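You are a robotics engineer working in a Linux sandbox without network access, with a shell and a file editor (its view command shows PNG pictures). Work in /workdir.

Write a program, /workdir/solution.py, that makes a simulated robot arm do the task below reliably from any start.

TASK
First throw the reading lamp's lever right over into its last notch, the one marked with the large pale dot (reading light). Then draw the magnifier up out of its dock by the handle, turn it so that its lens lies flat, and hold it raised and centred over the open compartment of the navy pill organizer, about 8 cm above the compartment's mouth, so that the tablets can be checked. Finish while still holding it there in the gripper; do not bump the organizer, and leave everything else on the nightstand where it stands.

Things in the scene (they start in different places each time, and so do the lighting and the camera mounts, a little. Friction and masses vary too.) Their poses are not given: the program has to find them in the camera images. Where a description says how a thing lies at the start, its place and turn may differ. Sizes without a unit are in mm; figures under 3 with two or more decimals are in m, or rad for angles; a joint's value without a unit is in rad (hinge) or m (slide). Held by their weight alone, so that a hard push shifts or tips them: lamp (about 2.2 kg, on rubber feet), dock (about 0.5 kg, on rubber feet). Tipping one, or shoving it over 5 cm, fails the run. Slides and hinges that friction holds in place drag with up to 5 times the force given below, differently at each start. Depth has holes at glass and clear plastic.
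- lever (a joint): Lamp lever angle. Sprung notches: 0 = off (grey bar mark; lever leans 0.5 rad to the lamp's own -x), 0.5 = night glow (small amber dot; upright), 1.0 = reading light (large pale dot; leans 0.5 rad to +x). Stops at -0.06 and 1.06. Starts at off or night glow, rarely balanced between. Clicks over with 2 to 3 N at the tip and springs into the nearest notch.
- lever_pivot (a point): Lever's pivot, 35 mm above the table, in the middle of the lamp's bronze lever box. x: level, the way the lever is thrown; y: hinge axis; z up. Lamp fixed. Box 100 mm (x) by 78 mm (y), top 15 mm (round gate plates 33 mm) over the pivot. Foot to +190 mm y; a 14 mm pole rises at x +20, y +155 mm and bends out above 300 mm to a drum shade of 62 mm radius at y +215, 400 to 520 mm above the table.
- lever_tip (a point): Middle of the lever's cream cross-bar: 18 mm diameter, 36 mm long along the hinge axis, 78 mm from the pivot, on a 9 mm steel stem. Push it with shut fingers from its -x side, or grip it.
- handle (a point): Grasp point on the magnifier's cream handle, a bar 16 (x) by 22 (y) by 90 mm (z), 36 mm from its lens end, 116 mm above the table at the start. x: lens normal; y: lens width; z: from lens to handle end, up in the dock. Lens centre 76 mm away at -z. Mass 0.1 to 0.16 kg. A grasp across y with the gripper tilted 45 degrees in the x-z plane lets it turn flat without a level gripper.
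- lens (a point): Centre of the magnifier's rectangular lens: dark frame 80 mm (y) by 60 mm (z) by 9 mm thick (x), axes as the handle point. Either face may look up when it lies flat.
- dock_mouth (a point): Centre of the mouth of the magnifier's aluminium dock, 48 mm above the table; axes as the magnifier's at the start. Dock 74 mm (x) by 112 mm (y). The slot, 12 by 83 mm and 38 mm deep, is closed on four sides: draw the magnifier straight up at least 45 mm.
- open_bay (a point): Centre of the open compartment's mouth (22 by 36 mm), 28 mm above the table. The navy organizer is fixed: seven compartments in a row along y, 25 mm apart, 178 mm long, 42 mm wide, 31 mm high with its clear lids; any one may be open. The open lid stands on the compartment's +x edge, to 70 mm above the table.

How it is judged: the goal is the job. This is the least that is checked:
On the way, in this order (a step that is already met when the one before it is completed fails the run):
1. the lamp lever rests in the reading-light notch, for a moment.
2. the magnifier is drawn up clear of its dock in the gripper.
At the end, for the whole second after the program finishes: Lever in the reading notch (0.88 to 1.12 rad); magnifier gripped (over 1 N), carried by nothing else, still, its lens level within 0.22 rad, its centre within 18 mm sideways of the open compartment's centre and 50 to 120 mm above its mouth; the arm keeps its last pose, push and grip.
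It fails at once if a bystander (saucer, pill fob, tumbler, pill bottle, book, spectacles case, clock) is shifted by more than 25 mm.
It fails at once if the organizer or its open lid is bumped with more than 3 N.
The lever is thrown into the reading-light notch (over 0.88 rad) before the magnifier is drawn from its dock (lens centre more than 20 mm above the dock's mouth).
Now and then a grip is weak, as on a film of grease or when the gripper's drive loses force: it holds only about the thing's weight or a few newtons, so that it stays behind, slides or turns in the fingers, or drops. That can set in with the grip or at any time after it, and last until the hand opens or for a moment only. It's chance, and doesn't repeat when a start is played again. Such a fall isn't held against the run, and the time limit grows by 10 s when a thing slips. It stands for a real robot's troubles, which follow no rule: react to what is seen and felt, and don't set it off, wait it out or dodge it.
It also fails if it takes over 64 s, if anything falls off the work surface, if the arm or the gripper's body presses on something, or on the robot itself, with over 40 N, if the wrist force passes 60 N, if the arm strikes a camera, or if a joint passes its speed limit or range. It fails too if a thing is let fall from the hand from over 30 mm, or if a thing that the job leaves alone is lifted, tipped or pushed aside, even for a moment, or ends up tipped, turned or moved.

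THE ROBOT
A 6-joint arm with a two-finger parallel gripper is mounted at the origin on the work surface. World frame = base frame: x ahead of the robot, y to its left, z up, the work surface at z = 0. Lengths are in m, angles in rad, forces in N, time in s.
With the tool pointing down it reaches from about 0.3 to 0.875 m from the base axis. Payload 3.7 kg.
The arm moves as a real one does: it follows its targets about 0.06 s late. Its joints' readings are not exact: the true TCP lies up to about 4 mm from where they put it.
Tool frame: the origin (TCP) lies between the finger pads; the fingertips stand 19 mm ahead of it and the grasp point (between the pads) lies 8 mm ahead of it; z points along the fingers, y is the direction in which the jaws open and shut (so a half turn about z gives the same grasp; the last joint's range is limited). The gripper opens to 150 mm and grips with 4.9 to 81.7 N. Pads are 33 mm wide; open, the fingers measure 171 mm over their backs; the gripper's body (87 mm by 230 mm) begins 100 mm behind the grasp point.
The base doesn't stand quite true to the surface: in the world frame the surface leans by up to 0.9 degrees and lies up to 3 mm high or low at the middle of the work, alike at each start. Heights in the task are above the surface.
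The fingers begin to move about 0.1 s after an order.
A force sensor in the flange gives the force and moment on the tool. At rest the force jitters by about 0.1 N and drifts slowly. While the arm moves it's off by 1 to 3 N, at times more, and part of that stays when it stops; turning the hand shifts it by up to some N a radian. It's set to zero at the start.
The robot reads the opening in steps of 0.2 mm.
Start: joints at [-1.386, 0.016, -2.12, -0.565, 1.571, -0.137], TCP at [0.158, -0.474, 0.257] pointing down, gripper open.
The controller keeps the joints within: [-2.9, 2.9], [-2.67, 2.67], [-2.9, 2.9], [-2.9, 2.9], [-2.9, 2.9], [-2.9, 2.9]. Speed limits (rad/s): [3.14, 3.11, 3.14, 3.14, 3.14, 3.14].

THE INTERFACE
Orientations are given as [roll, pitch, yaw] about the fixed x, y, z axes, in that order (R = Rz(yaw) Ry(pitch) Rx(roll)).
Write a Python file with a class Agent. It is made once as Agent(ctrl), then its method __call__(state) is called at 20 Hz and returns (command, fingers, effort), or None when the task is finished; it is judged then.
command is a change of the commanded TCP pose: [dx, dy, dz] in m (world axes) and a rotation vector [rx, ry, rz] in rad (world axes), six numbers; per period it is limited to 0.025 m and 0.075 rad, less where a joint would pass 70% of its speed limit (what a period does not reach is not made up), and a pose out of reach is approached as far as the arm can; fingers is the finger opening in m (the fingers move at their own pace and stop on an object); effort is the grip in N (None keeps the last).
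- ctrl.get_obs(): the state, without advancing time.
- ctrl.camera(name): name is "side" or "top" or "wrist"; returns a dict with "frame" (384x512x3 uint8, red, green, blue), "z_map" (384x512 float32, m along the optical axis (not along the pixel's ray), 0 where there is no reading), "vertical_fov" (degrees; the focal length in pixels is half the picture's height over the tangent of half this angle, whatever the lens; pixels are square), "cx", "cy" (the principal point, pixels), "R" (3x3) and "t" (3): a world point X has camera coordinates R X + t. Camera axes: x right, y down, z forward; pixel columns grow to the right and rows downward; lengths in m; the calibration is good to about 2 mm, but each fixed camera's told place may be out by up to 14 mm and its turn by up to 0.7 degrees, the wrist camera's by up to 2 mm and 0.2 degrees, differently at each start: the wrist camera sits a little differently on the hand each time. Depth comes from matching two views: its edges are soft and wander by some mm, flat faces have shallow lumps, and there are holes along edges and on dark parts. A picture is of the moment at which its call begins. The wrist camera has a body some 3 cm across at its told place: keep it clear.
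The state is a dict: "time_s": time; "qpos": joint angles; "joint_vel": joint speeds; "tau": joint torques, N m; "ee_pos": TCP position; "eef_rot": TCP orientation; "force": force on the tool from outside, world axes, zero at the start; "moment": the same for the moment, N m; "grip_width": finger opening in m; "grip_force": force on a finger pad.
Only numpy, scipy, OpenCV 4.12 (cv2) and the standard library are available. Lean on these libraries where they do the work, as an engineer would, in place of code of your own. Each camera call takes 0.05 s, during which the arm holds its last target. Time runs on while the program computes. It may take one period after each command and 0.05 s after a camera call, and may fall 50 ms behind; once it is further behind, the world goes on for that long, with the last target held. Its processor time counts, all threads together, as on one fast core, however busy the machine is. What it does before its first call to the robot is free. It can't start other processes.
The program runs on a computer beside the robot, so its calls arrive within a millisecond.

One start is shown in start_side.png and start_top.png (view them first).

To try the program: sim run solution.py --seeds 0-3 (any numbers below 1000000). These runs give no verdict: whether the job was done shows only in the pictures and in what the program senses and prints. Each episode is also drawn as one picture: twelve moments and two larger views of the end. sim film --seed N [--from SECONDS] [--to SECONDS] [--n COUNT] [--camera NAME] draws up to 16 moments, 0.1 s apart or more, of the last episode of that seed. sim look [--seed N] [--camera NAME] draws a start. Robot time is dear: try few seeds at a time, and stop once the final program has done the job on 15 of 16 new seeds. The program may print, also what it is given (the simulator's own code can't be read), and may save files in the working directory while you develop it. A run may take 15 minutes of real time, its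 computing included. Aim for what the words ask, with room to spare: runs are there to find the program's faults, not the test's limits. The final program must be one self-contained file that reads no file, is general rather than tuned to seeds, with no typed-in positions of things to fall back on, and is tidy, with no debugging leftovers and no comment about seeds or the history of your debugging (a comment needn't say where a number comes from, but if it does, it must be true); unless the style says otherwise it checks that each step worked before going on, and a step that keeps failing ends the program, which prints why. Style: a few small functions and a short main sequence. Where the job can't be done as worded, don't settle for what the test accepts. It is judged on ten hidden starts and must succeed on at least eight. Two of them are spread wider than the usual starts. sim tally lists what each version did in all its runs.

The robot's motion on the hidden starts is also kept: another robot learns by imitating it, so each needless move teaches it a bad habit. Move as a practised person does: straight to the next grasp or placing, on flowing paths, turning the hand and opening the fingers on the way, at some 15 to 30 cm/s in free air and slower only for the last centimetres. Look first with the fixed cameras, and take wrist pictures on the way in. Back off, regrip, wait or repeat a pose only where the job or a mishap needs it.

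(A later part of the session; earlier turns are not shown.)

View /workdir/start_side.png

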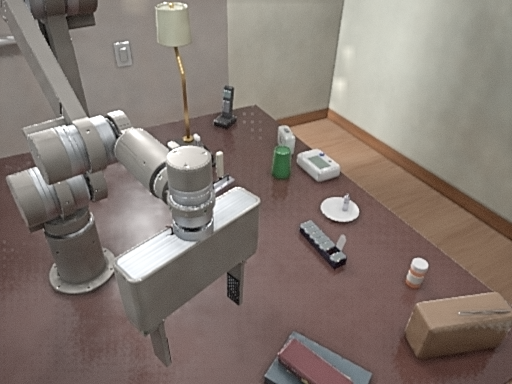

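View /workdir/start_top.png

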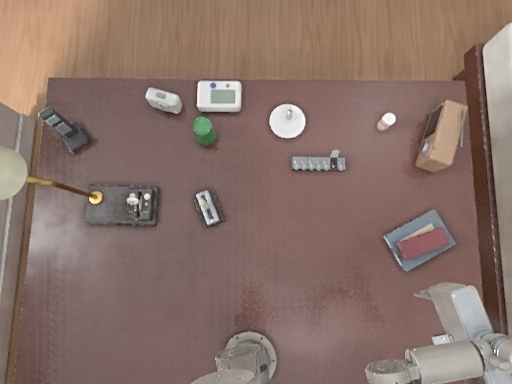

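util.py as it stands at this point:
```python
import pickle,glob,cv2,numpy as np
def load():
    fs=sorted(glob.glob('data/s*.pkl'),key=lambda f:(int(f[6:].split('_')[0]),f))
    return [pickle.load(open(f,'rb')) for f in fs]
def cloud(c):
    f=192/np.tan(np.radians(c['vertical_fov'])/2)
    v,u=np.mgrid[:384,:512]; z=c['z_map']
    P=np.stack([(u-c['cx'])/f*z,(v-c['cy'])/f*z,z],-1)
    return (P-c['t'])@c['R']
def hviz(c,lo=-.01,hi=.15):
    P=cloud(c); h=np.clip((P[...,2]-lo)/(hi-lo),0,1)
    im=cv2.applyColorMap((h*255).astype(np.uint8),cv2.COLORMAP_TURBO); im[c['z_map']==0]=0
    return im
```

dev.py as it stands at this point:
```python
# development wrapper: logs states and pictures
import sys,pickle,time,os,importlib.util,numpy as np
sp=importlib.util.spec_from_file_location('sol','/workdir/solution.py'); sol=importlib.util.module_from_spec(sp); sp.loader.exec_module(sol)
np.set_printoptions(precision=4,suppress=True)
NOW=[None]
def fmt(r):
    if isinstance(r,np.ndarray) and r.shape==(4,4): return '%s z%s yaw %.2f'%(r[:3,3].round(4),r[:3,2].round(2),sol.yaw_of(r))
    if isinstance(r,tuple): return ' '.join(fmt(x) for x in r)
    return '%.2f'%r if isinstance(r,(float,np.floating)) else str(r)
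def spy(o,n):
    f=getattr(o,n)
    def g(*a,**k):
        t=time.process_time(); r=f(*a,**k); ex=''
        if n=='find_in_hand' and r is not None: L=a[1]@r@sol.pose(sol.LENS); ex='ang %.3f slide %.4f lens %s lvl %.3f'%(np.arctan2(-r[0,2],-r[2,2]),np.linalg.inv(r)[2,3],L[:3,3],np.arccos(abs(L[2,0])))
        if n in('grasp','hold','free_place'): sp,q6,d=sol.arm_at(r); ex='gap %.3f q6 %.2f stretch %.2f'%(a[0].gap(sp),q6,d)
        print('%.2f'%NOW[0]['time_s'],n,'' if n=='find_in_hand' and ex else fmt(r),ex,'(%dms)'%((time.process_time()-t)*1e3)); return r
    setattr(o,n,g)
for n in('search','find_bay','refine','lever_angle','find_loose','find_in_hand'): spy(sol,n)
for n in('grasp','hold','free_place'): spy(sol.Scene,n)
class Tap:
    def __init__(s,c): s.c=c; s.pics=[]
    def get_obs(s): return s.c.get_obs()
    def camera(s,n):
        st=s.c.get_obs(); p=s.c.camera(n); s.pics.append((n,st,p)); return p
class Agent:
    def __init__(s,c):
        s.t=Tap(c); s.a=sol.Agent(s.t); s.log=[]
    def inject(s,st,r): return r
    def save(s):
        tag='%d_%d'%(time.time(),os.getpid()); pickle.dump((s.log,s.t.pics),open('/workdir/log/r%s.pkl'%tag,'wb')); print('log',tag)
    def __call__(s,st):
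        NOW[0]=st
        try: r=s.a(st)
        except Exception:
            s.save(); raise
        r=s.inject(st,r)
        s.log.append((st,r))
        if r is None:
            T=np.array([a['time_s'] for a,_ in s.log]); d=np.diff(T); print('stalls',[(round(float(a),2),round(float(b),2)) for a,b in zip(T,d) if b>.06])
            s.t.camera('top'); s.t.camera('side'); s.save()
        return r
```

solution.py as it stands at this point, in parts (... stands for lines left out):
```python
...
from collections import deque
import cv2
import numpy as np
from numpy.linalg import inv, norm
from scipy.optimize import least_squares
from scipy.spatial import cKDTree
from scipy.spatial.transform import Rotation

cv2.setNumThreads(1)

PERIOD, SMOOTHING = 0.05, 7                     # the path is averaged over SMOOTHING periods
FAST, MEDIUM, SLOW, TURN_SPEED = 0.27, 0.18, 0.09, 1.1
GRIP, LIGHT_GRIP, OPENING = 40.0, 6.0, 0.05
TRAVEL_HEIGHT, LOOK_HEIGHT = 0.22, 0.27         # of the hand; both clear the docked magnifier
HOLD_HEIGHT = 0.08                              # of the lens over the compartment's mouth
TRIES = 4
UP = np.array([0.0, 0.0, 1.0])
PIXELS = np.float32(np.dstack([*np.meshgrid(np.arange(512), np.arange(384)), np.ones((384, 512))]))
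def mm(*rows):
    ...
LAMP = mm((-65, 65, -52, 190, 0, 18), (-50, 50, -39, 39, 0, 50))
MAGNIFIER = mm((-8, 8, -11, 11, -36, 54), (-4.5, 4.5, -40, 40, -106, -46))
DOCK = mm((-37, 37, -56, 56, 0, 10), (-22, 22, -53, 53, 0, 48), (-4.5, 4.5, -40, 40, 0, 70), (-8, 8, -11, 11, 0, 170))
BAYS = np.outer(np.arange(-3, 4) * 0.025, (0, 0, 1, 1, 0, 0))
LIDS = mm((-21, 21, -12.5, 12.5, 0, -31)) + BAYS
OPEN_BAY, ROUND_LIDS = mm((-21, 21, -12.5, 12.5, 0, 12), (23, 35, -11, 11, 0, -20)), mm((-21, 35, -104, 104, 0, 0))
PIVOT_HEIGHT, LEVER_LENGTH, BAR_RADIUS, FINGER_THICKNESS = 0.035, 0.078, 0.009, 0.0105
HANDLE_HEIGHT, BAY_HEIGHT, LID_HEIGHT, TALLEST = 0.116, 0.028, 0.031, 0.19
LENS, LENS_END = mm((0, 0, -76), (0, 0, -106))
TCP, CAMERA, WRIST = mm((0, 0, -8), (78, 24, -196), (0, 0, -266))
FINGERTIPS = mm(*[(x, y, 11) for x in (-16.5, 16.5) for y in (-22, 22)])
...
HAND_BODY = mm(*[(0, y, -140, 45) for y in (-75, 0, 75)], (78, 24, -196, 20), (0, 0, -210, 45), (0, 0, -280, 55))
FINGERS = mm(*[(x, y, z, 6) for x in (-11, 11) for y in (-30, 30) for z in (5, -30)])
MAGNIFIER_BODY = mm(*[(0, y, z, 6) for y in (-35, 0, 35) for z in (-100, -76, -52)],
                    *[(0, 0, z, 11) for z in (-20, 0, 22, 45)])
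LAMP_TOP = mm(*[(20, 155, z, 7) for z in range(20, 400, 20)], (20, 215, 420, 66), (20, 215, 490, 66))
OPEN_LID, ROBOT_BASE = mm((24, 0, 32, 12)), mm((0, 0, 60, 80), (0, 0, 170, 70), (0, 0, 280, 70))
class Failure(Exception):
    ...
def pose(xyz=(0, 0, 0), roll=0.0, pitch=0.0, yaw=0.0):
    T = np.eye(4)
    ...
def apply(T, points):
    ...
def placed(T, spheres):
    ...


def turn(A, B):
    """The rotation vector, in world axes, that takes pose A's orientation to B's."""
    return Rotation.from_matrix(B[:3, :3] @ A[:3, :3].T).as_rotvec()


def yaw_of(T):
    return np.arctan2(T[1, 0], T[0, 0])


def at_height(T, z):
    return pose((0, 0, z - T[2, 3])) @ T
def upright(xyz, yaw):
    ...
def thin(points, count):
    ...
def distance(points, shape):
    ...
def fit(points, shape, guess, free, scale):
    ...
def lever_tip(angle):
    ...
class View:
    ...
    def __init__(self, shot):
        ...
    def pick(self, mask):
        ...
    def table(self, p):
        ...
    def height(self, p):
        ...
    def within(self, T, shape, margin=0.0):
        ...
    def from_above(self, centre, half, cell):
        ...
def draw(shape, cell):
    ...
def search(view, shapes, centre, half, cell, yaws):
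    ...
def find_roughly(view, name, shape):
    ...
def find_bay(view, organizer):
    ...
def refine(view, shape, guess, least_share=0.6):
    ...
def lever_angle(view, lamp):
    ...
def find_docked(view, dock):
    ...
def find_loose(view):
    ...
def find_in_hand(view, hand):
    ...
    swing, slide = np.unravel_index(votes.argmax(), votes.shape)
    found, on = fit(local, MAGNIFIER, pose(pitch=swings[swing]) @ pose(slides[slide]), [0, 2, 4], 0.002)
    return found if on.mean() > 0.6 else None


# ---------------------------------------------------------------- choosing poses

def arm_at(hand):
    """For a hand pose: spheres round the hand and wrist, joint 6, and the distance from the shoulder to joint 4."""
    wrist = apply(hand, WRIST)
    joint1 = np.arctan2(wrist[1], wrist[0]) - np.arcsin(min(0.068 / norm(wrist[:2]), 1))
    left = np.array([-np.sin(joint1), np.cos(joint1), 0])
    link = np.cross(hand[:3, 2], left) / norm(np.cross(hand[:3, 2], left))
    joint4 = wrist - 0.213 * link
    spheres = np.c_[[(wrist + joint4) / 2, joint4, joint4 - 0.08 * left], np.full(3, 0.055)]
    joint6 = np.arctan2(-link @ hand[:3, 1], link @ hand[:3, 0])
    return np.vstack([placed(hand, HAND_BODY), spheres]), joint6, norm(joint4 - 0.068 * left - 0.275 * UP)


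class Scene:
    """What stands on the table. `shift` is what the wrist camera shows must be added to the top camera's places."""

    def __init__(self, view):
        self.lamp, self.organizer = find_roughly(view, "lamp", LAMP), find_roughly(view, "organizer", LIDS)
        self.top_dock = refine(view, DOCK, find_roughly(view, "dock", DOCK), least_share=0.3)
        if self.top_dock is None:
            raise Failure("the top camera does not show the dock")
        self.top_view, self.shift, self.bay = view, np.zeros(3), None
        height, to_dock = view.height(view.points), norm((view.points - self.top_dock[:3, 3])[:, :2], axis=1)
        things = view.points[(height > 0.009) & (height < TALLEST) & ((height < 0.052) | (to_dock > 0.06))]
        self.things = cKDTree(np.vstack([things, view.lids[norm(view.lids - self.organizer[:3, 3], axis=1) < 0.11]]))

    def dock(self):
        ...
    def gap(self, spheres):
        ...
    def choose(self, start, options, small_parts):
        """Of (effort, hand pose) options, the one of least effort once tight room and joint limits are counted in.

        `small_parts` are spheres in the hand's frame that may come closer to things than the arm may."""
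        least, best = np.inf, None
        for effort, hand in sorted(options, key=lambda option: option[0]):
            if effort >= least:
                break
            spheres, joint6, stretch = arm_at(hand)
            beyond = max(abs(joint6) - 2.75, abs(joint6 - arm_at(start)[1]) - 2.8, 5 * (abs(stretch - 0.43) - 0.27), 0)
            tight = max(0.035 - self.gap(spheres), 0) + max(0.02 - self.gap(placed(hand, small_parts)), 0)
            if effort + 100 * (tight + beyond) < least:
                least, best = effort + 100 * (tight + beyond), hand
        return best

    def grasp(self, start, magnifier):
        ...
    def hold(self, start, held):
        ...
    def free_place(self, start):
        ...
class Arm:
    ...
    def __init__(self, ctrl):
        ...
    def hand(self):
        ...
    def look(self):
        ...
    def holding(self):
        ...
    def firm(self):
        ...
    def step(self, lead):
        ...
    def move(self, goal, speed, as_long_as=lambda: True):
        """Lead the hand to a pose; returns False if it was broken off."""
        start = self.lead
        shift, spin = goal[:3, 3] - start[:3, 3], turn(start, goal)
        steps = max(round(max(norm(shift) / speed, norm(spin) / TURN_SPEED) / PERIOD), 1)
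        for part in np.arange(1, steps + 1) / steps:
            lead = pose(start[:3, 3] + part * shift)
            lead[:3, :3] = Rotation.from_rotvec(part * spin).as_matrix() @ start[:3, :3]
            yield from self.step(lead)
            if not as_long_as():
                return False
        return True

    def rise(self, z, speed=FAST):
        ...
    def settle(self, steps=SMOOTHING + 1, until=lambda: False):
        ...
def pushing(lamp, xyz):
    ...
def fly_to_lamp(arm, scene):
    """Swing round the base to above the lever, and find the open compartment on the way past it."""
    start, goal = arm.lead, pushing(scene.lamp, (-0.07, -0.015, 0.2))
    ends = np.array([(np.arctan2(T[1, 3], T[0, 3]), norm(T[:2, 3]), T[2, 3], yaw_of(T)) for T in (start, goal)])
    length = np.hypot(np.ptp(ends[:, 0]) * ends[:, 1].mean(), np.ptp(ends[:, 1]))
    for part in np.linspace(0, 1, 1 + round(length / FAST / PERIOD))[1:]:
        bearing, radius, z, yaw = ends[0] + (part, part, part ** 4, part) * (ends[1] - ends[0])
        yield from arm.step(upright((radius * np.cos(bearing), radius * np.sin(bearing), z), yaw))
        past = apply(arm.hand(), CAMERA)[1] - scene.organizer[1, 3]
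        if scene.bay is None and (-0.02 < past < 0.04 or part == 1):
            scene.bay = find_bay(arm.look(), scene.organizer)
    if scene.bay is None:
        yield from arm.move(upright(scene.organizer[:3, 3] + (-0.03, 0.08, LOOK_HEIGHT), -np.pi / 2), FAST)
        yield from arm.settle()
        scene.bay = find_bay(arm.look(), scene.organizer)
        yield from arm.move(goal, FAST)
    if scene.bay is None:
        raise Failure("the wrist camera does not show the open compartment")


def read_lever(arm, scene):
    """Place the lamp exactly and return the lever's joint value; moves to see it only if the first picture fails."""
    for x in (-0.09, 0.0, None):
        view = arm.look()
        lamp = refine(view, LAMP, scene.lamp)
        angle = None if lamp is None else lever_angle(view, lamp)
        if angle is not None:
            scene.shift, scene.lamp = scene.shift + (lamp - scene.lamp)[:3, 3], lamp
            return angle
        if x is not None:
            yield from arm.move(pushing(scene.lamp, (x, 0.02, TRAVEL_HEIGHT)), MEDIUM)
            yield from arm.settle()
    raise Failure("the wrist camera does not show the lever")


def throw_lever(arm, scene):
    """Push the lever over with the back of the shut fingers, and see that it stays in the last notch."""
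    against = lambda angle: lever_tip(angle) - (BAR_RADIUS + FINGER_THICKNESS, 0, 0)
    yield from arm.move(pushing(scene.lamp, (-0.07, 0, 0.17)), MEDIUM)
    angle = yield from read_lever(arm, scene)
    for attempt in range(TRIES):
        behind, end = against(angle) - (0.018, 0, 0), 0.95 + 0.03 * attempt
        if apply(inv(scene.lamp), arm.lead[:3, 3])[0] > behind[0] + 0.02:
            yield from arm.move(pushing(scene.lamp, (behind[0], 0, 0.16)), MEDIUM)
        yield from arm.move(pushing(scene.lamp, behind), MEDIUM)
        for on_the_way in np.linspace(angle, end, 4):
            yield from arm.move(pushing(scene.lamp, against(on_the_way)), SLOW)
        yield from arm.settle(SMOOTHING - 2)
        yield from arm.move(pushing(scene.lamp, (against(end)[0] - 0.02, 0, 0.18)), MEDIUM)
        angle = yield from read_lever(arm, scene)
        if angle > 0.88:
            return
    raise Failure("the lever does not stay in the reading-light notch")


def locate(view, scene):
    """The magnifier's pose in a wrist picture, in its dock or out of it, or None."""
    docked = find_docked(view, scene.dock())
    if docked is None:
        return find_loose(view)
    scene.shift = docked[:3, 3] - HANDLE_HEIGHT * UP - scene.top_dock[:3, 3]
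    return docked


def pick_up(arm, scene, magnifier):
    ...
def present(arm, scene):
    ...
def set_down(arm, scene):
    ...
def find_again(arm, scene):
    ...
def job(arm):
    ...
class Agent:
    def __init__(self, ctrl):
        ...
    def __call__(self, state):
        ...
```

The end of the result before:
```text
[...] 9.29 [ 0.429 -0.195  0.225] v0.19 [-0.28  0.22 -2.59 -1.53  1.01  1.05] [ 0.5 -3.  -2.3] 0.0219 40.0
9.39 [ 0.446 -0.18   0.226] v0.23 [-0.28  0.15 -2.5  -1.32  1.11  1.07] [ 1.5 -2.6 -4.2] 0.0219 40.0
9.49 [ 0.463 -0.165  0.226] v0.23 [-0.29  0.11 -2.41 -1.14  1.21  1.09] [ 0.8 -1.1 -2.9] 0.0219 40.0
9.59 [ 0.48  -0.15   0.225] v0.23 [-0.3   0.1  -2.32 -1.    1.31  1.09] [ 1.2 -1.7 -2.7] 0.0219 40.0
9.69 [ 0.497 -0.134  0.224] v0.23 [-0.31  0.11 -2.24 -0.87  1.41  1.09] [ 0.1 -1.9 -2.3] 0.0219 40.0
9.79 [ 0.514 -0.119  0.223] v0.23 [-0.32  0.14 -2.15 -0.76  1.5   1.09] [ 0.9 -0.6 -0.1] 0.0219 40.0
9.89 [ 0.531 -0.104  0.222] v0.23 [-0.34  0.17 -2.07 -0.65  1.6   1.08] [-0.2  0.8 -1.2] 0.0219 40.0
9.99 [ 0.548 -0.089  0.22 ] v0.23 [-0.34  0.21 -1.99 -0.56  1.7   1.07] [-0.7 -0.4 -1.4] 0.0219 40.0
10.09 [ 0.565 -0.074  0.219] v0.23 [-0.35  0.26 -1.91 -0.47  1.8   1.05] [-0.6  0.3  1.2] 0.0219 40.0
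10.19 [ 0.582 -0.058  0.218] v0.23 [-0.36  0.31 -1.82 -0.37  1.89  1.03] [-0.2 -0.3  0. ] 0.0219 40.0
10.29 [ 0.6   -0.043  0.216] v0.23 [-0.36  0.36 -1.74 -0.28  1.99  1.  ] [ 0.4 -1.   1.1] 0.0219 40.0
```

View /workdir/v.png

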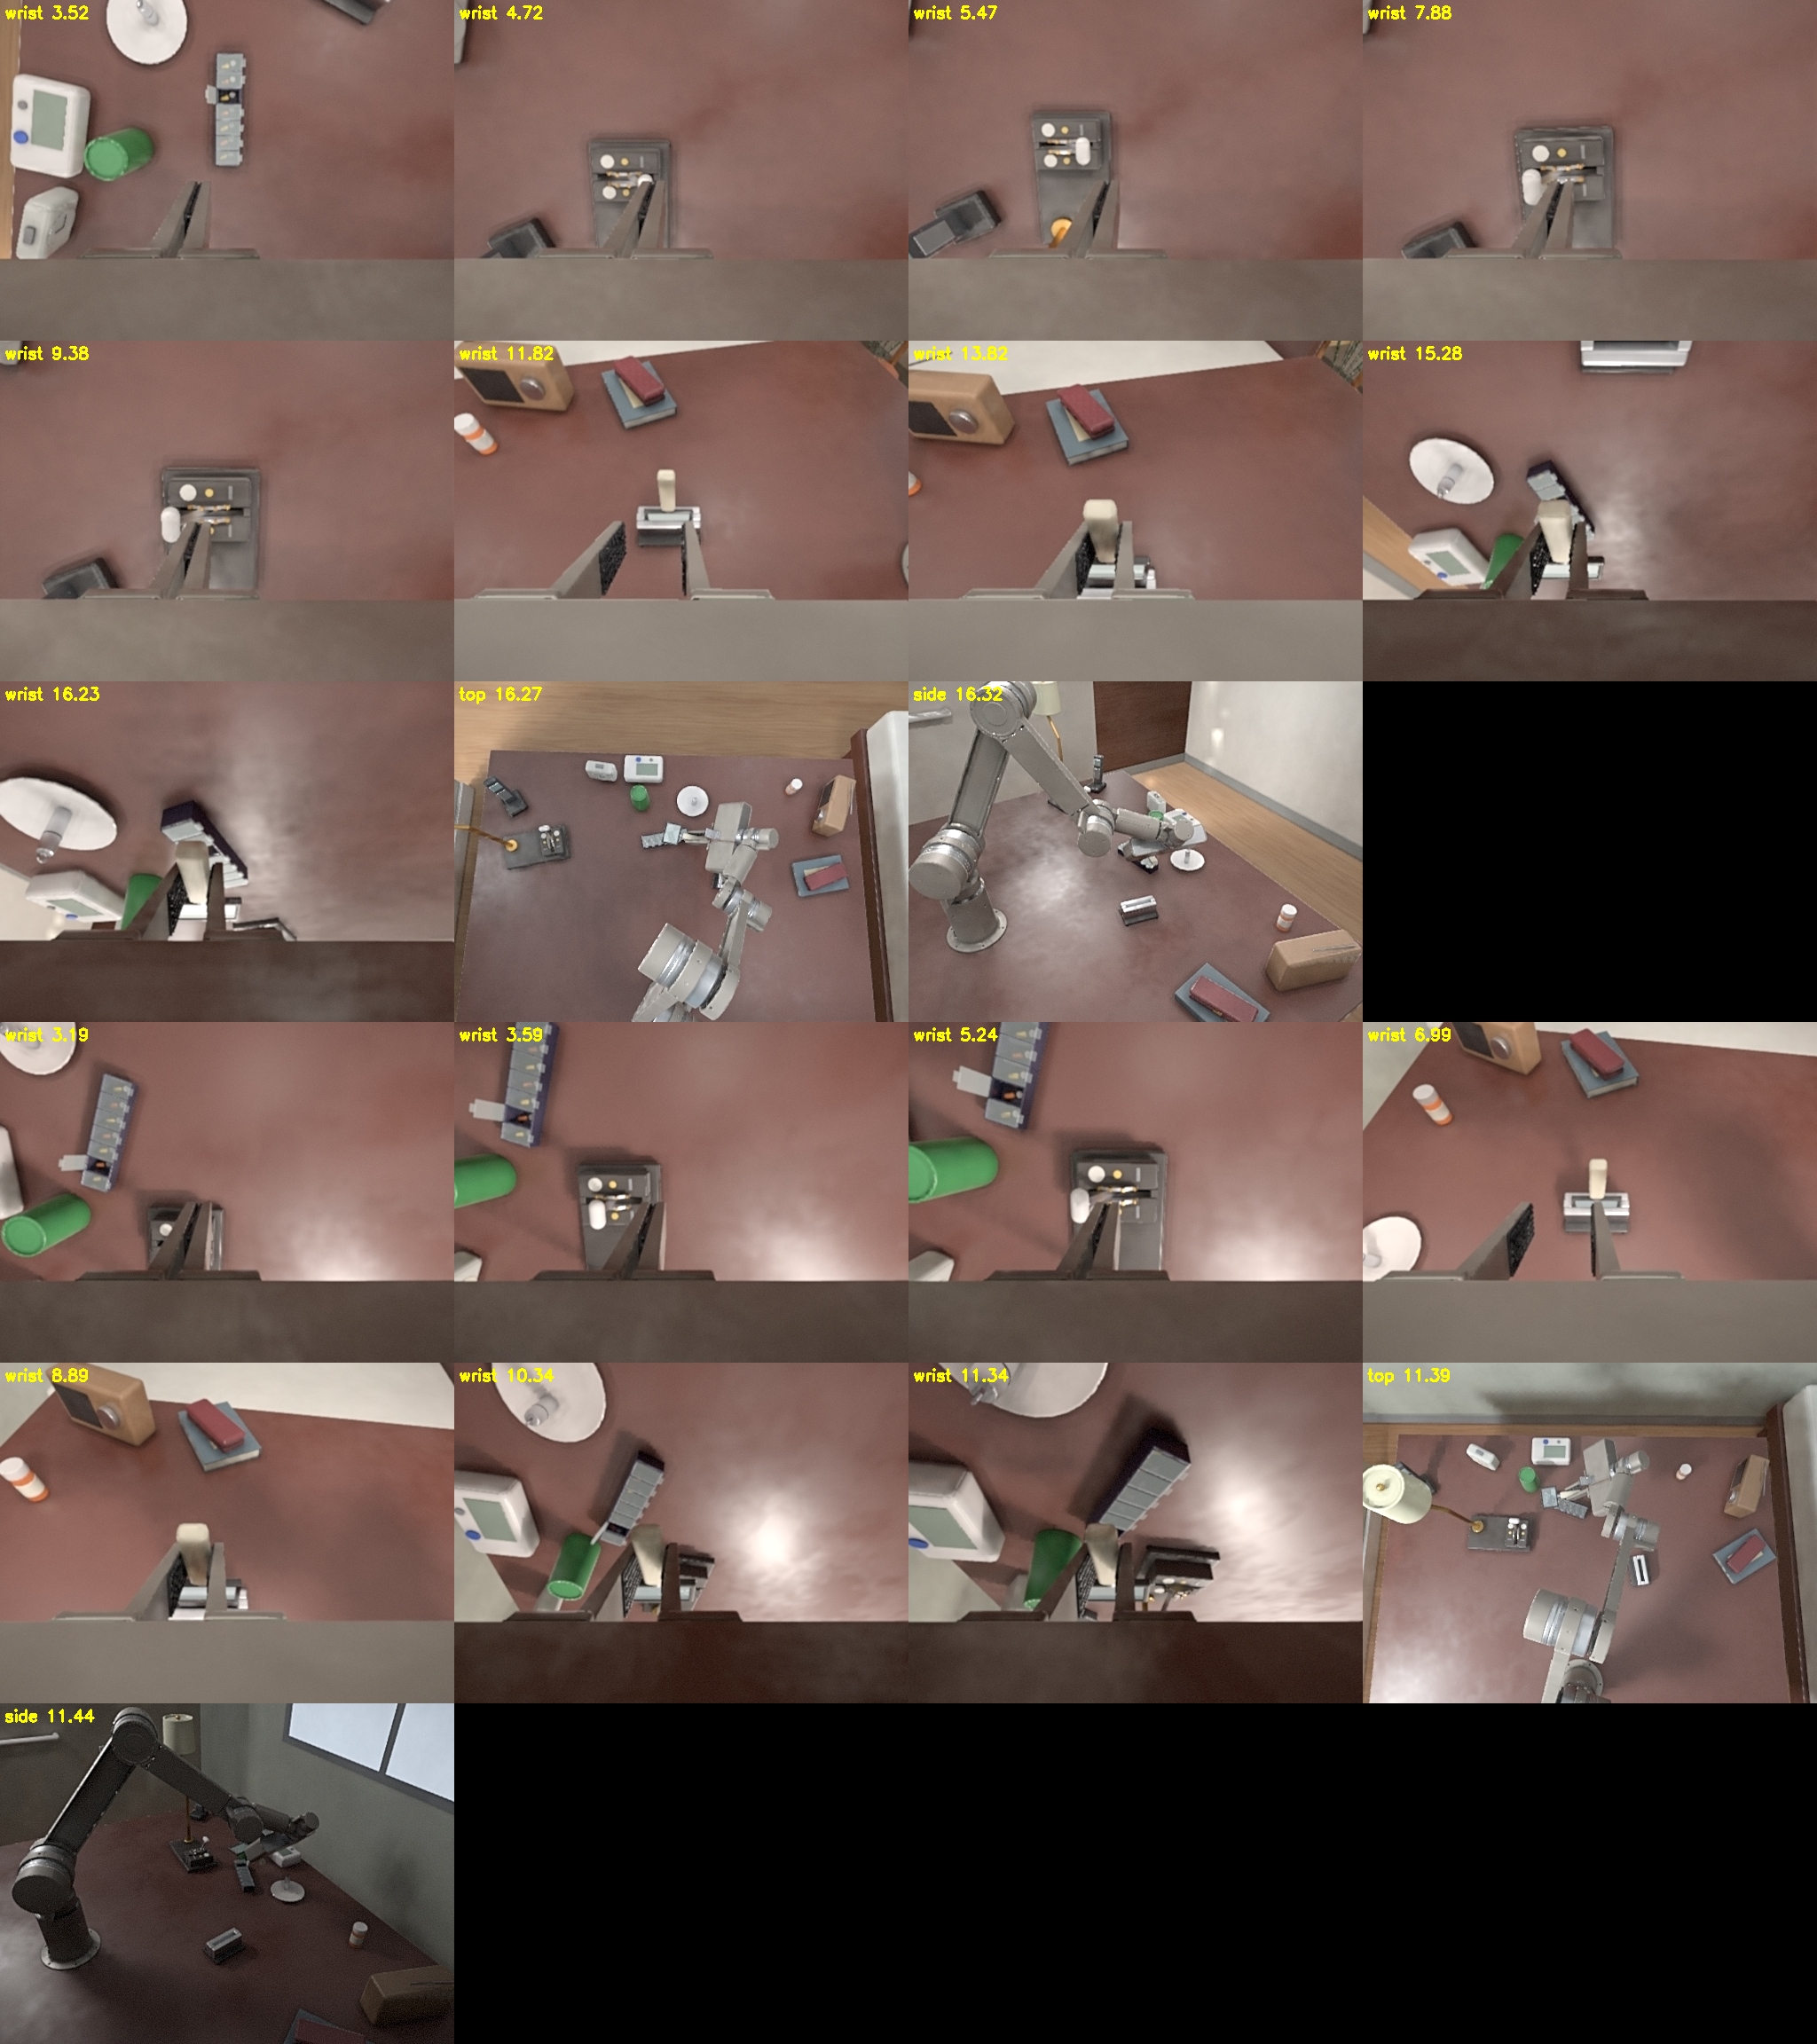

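```bash
cd /workdir; python3 - <<'E'
s=open('solution.py').read()
def rep(a,b):
    global s
    assert s.count(a)==1,a
    s=s.replace(a,b)
a=s.index('def arm_at'); b=s.index('class Scene')
s=s[:a]+'''def arm_at(hand):
    """The joint values for a hand pose, and spheres round the hand and the wrist's links."""
    upper, fore, link, offset, shoulder = 0.4156, 0.3268, 0.2126, 0.0682, 0.2746
    wrist, (x, y, z) = apply(hand, WRIST), hand[:3, :3].T
    q1 = np.arctan2(wrist[1], wrist[0]) - np.arcsin(min(offset / norm(wrist[:2]), 1))
    ahead, left = np.array([[np.cos(q1), np.sin(q1), 0], [-np.sin(q1), np.cos(q1), 0]])
    pitch = np.arctan2(-z[2], z @ ahead)
    along = np.sin(pitch) * ahead + np.cos(pitch) * UP
    joint4 = wrist - link * along
    out, up = joint4 @ ahead, joint4[2] - shoulder
    q3 = -np.arccos(np.clip((out ** 2 + up ** 2 - upper ** 2 - fore ** 2) / (2 * upper * fore), -1, 1))
    q2 = np.arctan2(out, up) + np.arctan2(fore * np.sin(q3), upper + fore * np.cos(q3))
    joints = np.array([q1, q2, q3, pitch - q2 + q3, np.arccos(-z @ left), np.arctan2(-along @ y, along @ x)])
    links = np.c_[[(wrist + joint4) / 2, joint4, joint4 - 0.08 * left], np.full(3, 0.055)]
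    return joints, np.vstack([placed(hand, HAND_BODY), links])


'''+s[b:]
rep('''            spheres, joint6, stretch = arm_at(hand)
            beyond = max(abs(joint6) - 2.75, abs(joint6 - arm_at(start)[1]) - 2.8, 5 * (abs(stretch - 0.43) - 0.27), 0)
''','''            joints, spheres = arm_at(hand)
            beyond = max(*(JOINT_RANGE[0] - joints), *(joints - JOINT_RANGE[1]), *(abs(joints - now) - 2.8), 0)
''')
rep("least, best = np.inf, None\n        for effort","least, best, now = np.inf, None, arm_at(start)[0]\n        for effort")
rep('''TRIES = 4
''','''TRIES = 4
JOINT_RANGE = np.array([(-2.7, -1.5, -2.76, -2.35, 0.4, -2.75), (2.7, 1.5, -0.6, 2.35, 2.74, 2.75)])  # as far as is used
''')
rep("FAST, MEDIUM, SLOW, TURN_SPEED = 0.27, 0.18, 0.09, 1.1","FAST, MEDIUM, SLOW, TURN_SPEED, JOINT_SPEED = 0.27, 0.18, 0.09, 1.1, 1.9")
a=s.index("        start = self.lead\n        shift, spin"); b=s.index("            if not as_long_as")
s=s[:a]+'''        start = self.lead
        joints = [arm_at(between(start, goal, part))[0] for part in np.linspace(0, 1, 9)]
        time = max(norm((goal - start)[:3, 3]) / speed, norm(turn(start, goal)) / TURN_SPEED,
                   8 * abs(np.diff(np.unwrap(joints, axis=0), axis=0)).max() / JOINT_SPEED, PERIOD)
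        for part in np.linspace(0, 1, round(time / PERIOD) + 1)[1:]:
            yield from self.step(between(start, goal, part))
'''+s[b:]
rep('''def yaw_of''','''def between(A, B, part):
    T = pose(A[:3, 3] + part * (B - A)[:3, 3])
    T[:3, :3] = Rotation.from_rotvec(part * turn(A, B)).as_matrix() @ A[:3, :3]
    return T


def yaw_of''')
a=s.index("def throw_lever"); b=s.index("def locate")
s=s[:a]+'''def against_lever(angle):
    """Where the hand is, in the lamp's frame, when it touches the lever's cross-bar at a joint value.

    While the bar is rising the finger rises faster, so that friction helps it over and cannot jam it."""
    return lever_tip(angle) - (BAR_RADIUS + FINGER_THICKNESS, 0, 0.03 * max(0.5 - angle, 0))


def throw_lever(arm, scene):
    """Push the lever over with the back of the shut fingers, and see that it stays in the last notch."""
    yield from arm.move(pushing(scene.lamp, (-0.09, 0.005, 0.175)), MEDIUM)
    angle = yield from read_lever(arm, scene)
    for attempt in range(TRIES):
        path = [against_lever(a) for a in np.linspace(min(angle, 0.6), 0.98 + 0.02 * attempt, 4)]
        behind = path[0] + 0.022 * (path[0] - path[1]) / norm(path[0] - path[1])
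        if attempt:
            yield from arm.move(pushing(scene.lamp, (behind[0], 0, 0.16)), MEDIUM)
        yield from arm.move(pushing(scene.lamp, behind), MEDIUM)
        for point in path[1:]:
            yield from arm.move(pushing(scene.lamp, point), SLOW)
        yield from arm.settle(SMOOTHING - 2)
        yield from arm.move(pushing(scene.lamp, (path[-1][0] - 0.02, 0, 0.18)), MEDIUM)
        angle = yield from read_lever(arm, scene)
        if angle > 0.9:
            return
    raise Failure("the lever does not stay in the reading-light notch")


'''+s[b:]
rep("(-0.07, -0.015, 0.2)","(-0.085, -0.01, 0.21)")
rep("for x in (-0.09, 0.0, None):","for x in (-0.11, -0.03, None):")
rep('''        raise Failure("the wrist camera does not show the open compartment")
''','''        raise Failure("the wrist camera does not show the open compartment")
    if scene.top_bay is not None and norm((scene.bay - scene.top_bay)[:3, 3]) < 0.035:
        scene.shift = (scene.bay - scene.top_bay)[:3, 3]
        scene.lamp = pose(scene.shift) @ scene.lamp
''')
rep("self.top_view, self.shift, self.bay = view, np.zeros(3), None","self.top_bay, self.bay, self.shift = find_bay(view, self.organizer), None, np.zeros(3)")
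open('solution.py','w').write(s)
d=open('dev.py').read()
d=d.replace("sp,q6,d=sol.arm_at(r); ex='gap %.3f q6 %.2f stretch %.2f'%(a[0].gap(sp),q6,d)","q,sp=sol.arm_at(r); ex='gap %.3f q %s'%(a[0].gap(sp),q.round(2))")
d=d.replace("('search','find_bay'","('find_bay'")
d=d.replace("s.t.camera('top'); s.t.camera('side'); s.save()","""s.t.camera('top'); s.t.camera('side'); s.save()
            v0,v1=sol.View(s.t.pics[0][2]),sol.View(s.t.pics[-2][2]); g=sol.find_roughly(v0,'',sol.LAMP); print('lamp before/after (top):'); sol.refine(v0,sol.LAMP,g,.2); sol.refine(v1,sol.LAMP,g,.2)""")
open('dev.py','w').write(d)
E
cat > t5.py <<'E'
from util import load
from solution import *
import glob,pickle
log,pics=pickle.load(open(glob.glob('log/r*8564*')[0],'rb'))
print(max(abs(arm_at(pose(s['ee_pos'],*s['eef_rot'])@pose(-TCP))[0]-s['qpos']).max() for s,_ in log))
for d in load(): print(Scene(View(d['top'])).top_bay[:3,3].round(3),end=' ')
for f in sorted(glob.glob('log/r*')):
    log,pics=pickle.load(open(f,'rb')); v0,v1=View(pics[0][2]),View(pics[-2][2]); g=find_roughly(v0,'',LAMP); a,b=refine(v0,LAMP,g,.2),refine(v1,LAMP,g,.2)
    print(f, b is not None and ((b-a)[:3,3].round(4),round(yaw_of(b)-yaw_of(a),3)))
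E
OPENBLAS_NUM_THREADS=1 python3 t5.py; sim run dev.py --seeds 2,5
```

```text
0.0020744098432594615
[ 0.483 -0.126  0.025] [ 0.456 -0.093  0.026] [0.603 0.004 0.042] [ 0.398 -0.264  0.038] [ 0.574 -0.283  0.012] [ 0.467 -0.32   0.025] [0.663 0.107 0.036] [ 0.692 -0.072  0.03 ] [ 0.519 -0.397  0.034] [0.559 0.145 0.035] [ 0.51  -0.318  0.026] [ 0.559 -0.237  0.028] log/r1799216587_4672.pkl (array([ 0.0001, -0.003 ,  0.0003]), np.float64(0.016))
log/r1799216588_4674.pkl (array([-0.0001, -0.0009,  0.0003]), np.float64(0.009))
log/r1799216802_6819.pkl (array([0.0029, 0.003 , 0.    ]), np.float64(0.004))
log/r1799216802_6820.pkl (array([ 0.0013,  0.0025, -0.0002]), np.float64(0.003))
log/r1799216803_6823.pkl (array([-0.0004,  0.0009,  0.0003]), np.float64(-0.006))
log/r1799216812_6821.pkl (array([0.0093, 0.0005, 0.0003]), np.float64(0.042))
log/r1799216827_8564.pkl (array([-0.0006, -0.0007, -0.0001]), np.float64(-0.002))
log/r1799216828_8567.pkl (array([ 0.001 ,  0.0038, -0.    ]), np.float64(0.01))
seed 2: ran (15.52 s, 0.12 s of it while the program computed)
  peaks (forces smoothed over 0.04 s; joint_speed as a share of its limit): {'wrist_N': 4.62, 'joint_speed': 0.36}
  printed:
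    0.00 refine [ 0.4626 -0.2016  0.0101] z[0. 0. 1.] yaw 1.30  (46ms)
    0.00 find_bay [0.603  0.0041 0.0417] z[0. 0. 1.] yaw 0.19  (47ms)
    3.37 find_bay [0.5912 0.0019 0.0305] z[0. 0. 1.] yaw 0.19  (259ms)
    4.72 refine [0.5555 0.4508 0.0087] z[0. 0. 1.] yaw 0.18  (24ms)
    4.72 lever_angle -0.00  (4ms)
    7.22 refine [0.5551 0.4512 0.0091] z[0. 0. 1.] yaw 0.20  (16ms)
    7.22 lever_angle 0.98  (4ms)
    7.22 grasp [ 0.4547 -0.1998  0.1152] z[-0.19 -0.68 -0.71] yaw -1.84 gap 0.153 q [-0.17  0.5  -2.36 -1.19  0.79  1.71] (7ms)
    9.67 refine [ 0.4502 -0.2038 -0.0018] z[0. 0. 1.] yaw 1.35  (32ms)
    9.67 grasp [ 0.4502 -0.2038  0.1142] z[-0.16 -0.69 -0.71] yaw -1.79 gap 0.152 q [-0.18  0.53 -2.41 -1.33  0.79  1.63] (7ms)
    11.67 find_in_hand  ang -0.797 slide -0.0009 lens [ 0.4497 -0.2028  0.1096] lvl 1.559 (22ms)
    11.67 hold [ 0.5745 -0.0714  0.1105] z[ 0.16  0.68 -0.72] yaw -1.79 gap 0.179 q [-0.56  0.51 -2.05 -0.67  2.29  1.12] (3ms)
    13.12 find_in_hand  ang -0.801 slide -0.0008 lens [ 0.5594 -0.0327  0.1861] lvl 0.223 (24ms)
    13.12 hold [ 0.5745 -0.0714  0.1106] z[ 0.15  0.68 -0.72] yaw -1.79 gap 0.179 q [-0.56  0.51 -2.05 -0.68  2.29  1.12] (3ms)
    14.07 find_in_hand  ang -0.797 slide -0.0008 lens [0.5907 0.0013 0.1099] lvl 0.005 (32ms)
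    stalls [(0.0, 0.22), (3.37, 0.1), (4.72, 0.1), (7.22, 0.1), (9.67, 0.1), (11.67, 0.1), (13.12, 0.1)]
    log 1799216992_13764
    lamp before/after (top):
    14.07 refine [0.5638 0.4557 0.02  ] z[0. 0. 1.] yaw 0.16  (28ms)
    14.07 refine [0.5643 0.4532 0.0201] z[0. 0. 1.] yaw 0.19  (19ms)
seed 5: ran (13.72 s, 0.22 s of it while the program computed)
  peaks (forces smoothed over 0.04 s; joint_speed as a share of its limit): {'wrist_N': 4.78, 'joint_speed': 0.38}
  printed:
    0.00 refine [0.5148 0.0624 0.0012] z[0. 0. 1.] yaw 1.13  (32ms)
    0.00 find_bay [ 0.4671 -0.3196  0.0254] z[0. 0. 1.] yaw -0.06  (43ms)
    2.44 find_bay [ 0.4728 -0.3259  0.0281] z[0. 0. 1.] yaw -0.06  (39ms)
    4.04 refine [0.6553 0.2739 0.0071] z[0. 0. 1.] yaw -0.20  (141ms)
    4.04 lever_angle -0.00  (3ms)
    6.54 refine [0.6559 0.2744 0.0072] z[0. 0. 1.] yaw -0.20  (47ms)
    6.54 lever_angle 0.98  (0ms)
    6.54 grasp [0.5179 0.0654 0.1209] z[ 0.3   0.64 -0.71] yaw -2.01 gap 0.109 q [-0.39  0.57 -2.55 -1.6   2.35  1.64] (7ms)
    7.79 refine [0.5153 0.0603 0.0037] z[0. 0. 1.] yaw 1.16  (38ms)
    7.79 grasp [0.5153 0.0603 0.1197] z[ 0.28  0.65 -0.71] yaw -1.98 gap 0.113 q [-0.4   0.54 -2.53 -1.51  2.36  1.59] (7ms)
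    9.69 find_in_hand  ang 0.765 slide 0.0004 lens [0.5144 0.0599 0.1071] lvl 1.551 (500ms)
    9.69 hold [ 0.5032 -0.2559  0.1061] z[-0.29 -0.66 -0.69] yaw -1.98 gap 0.166 q [-0.25  0.59 -2.11 -0.97  0.78  1.8 ] (4ms)
    11.19 find_in_hand  ang 0.765 slide 0.0006 lens [ 0.4759 -0.2481  0.1847] lvl 0.222 (27ms)
    11.19 hold [ 0.5033 -0.2557  0.1062] z[-0.29 -0.66 -0.69] yaw -1.98 gap 0.166 q [-0.25  0.59 -2.11 -0.97  0.78  1.8 ] (7ms)
    12.19 find_in_hand  ang 0.764 slide 0.0011 lens [ 0.4725 -0.3259  0.108 ] lvl 0.002 (33ms)
    stalls [(0.0, 0.24), (2.44, 0.1), (4.04, 0.1), (6.54, 0.1), (7.79, 0.1), (9.69, 0.1), (11.19, 0.1)]
    log 1799216979_13766
    lamp before/after (top):
    12.19 refine [0.6545 0.2749 0.0035] z[0. 0. 1.] yaw -0.21  (20ms)
    12.19 refine [0.6531 0.2756 0.0037] z[0. 0. 1.] yaw -0.23  (24ms)
seed 2 drawn, picture: /workdir/pics/film_24_2.png
seed 5 drawn, picture: /workdir/pics/film_24_5.png
2 run
```

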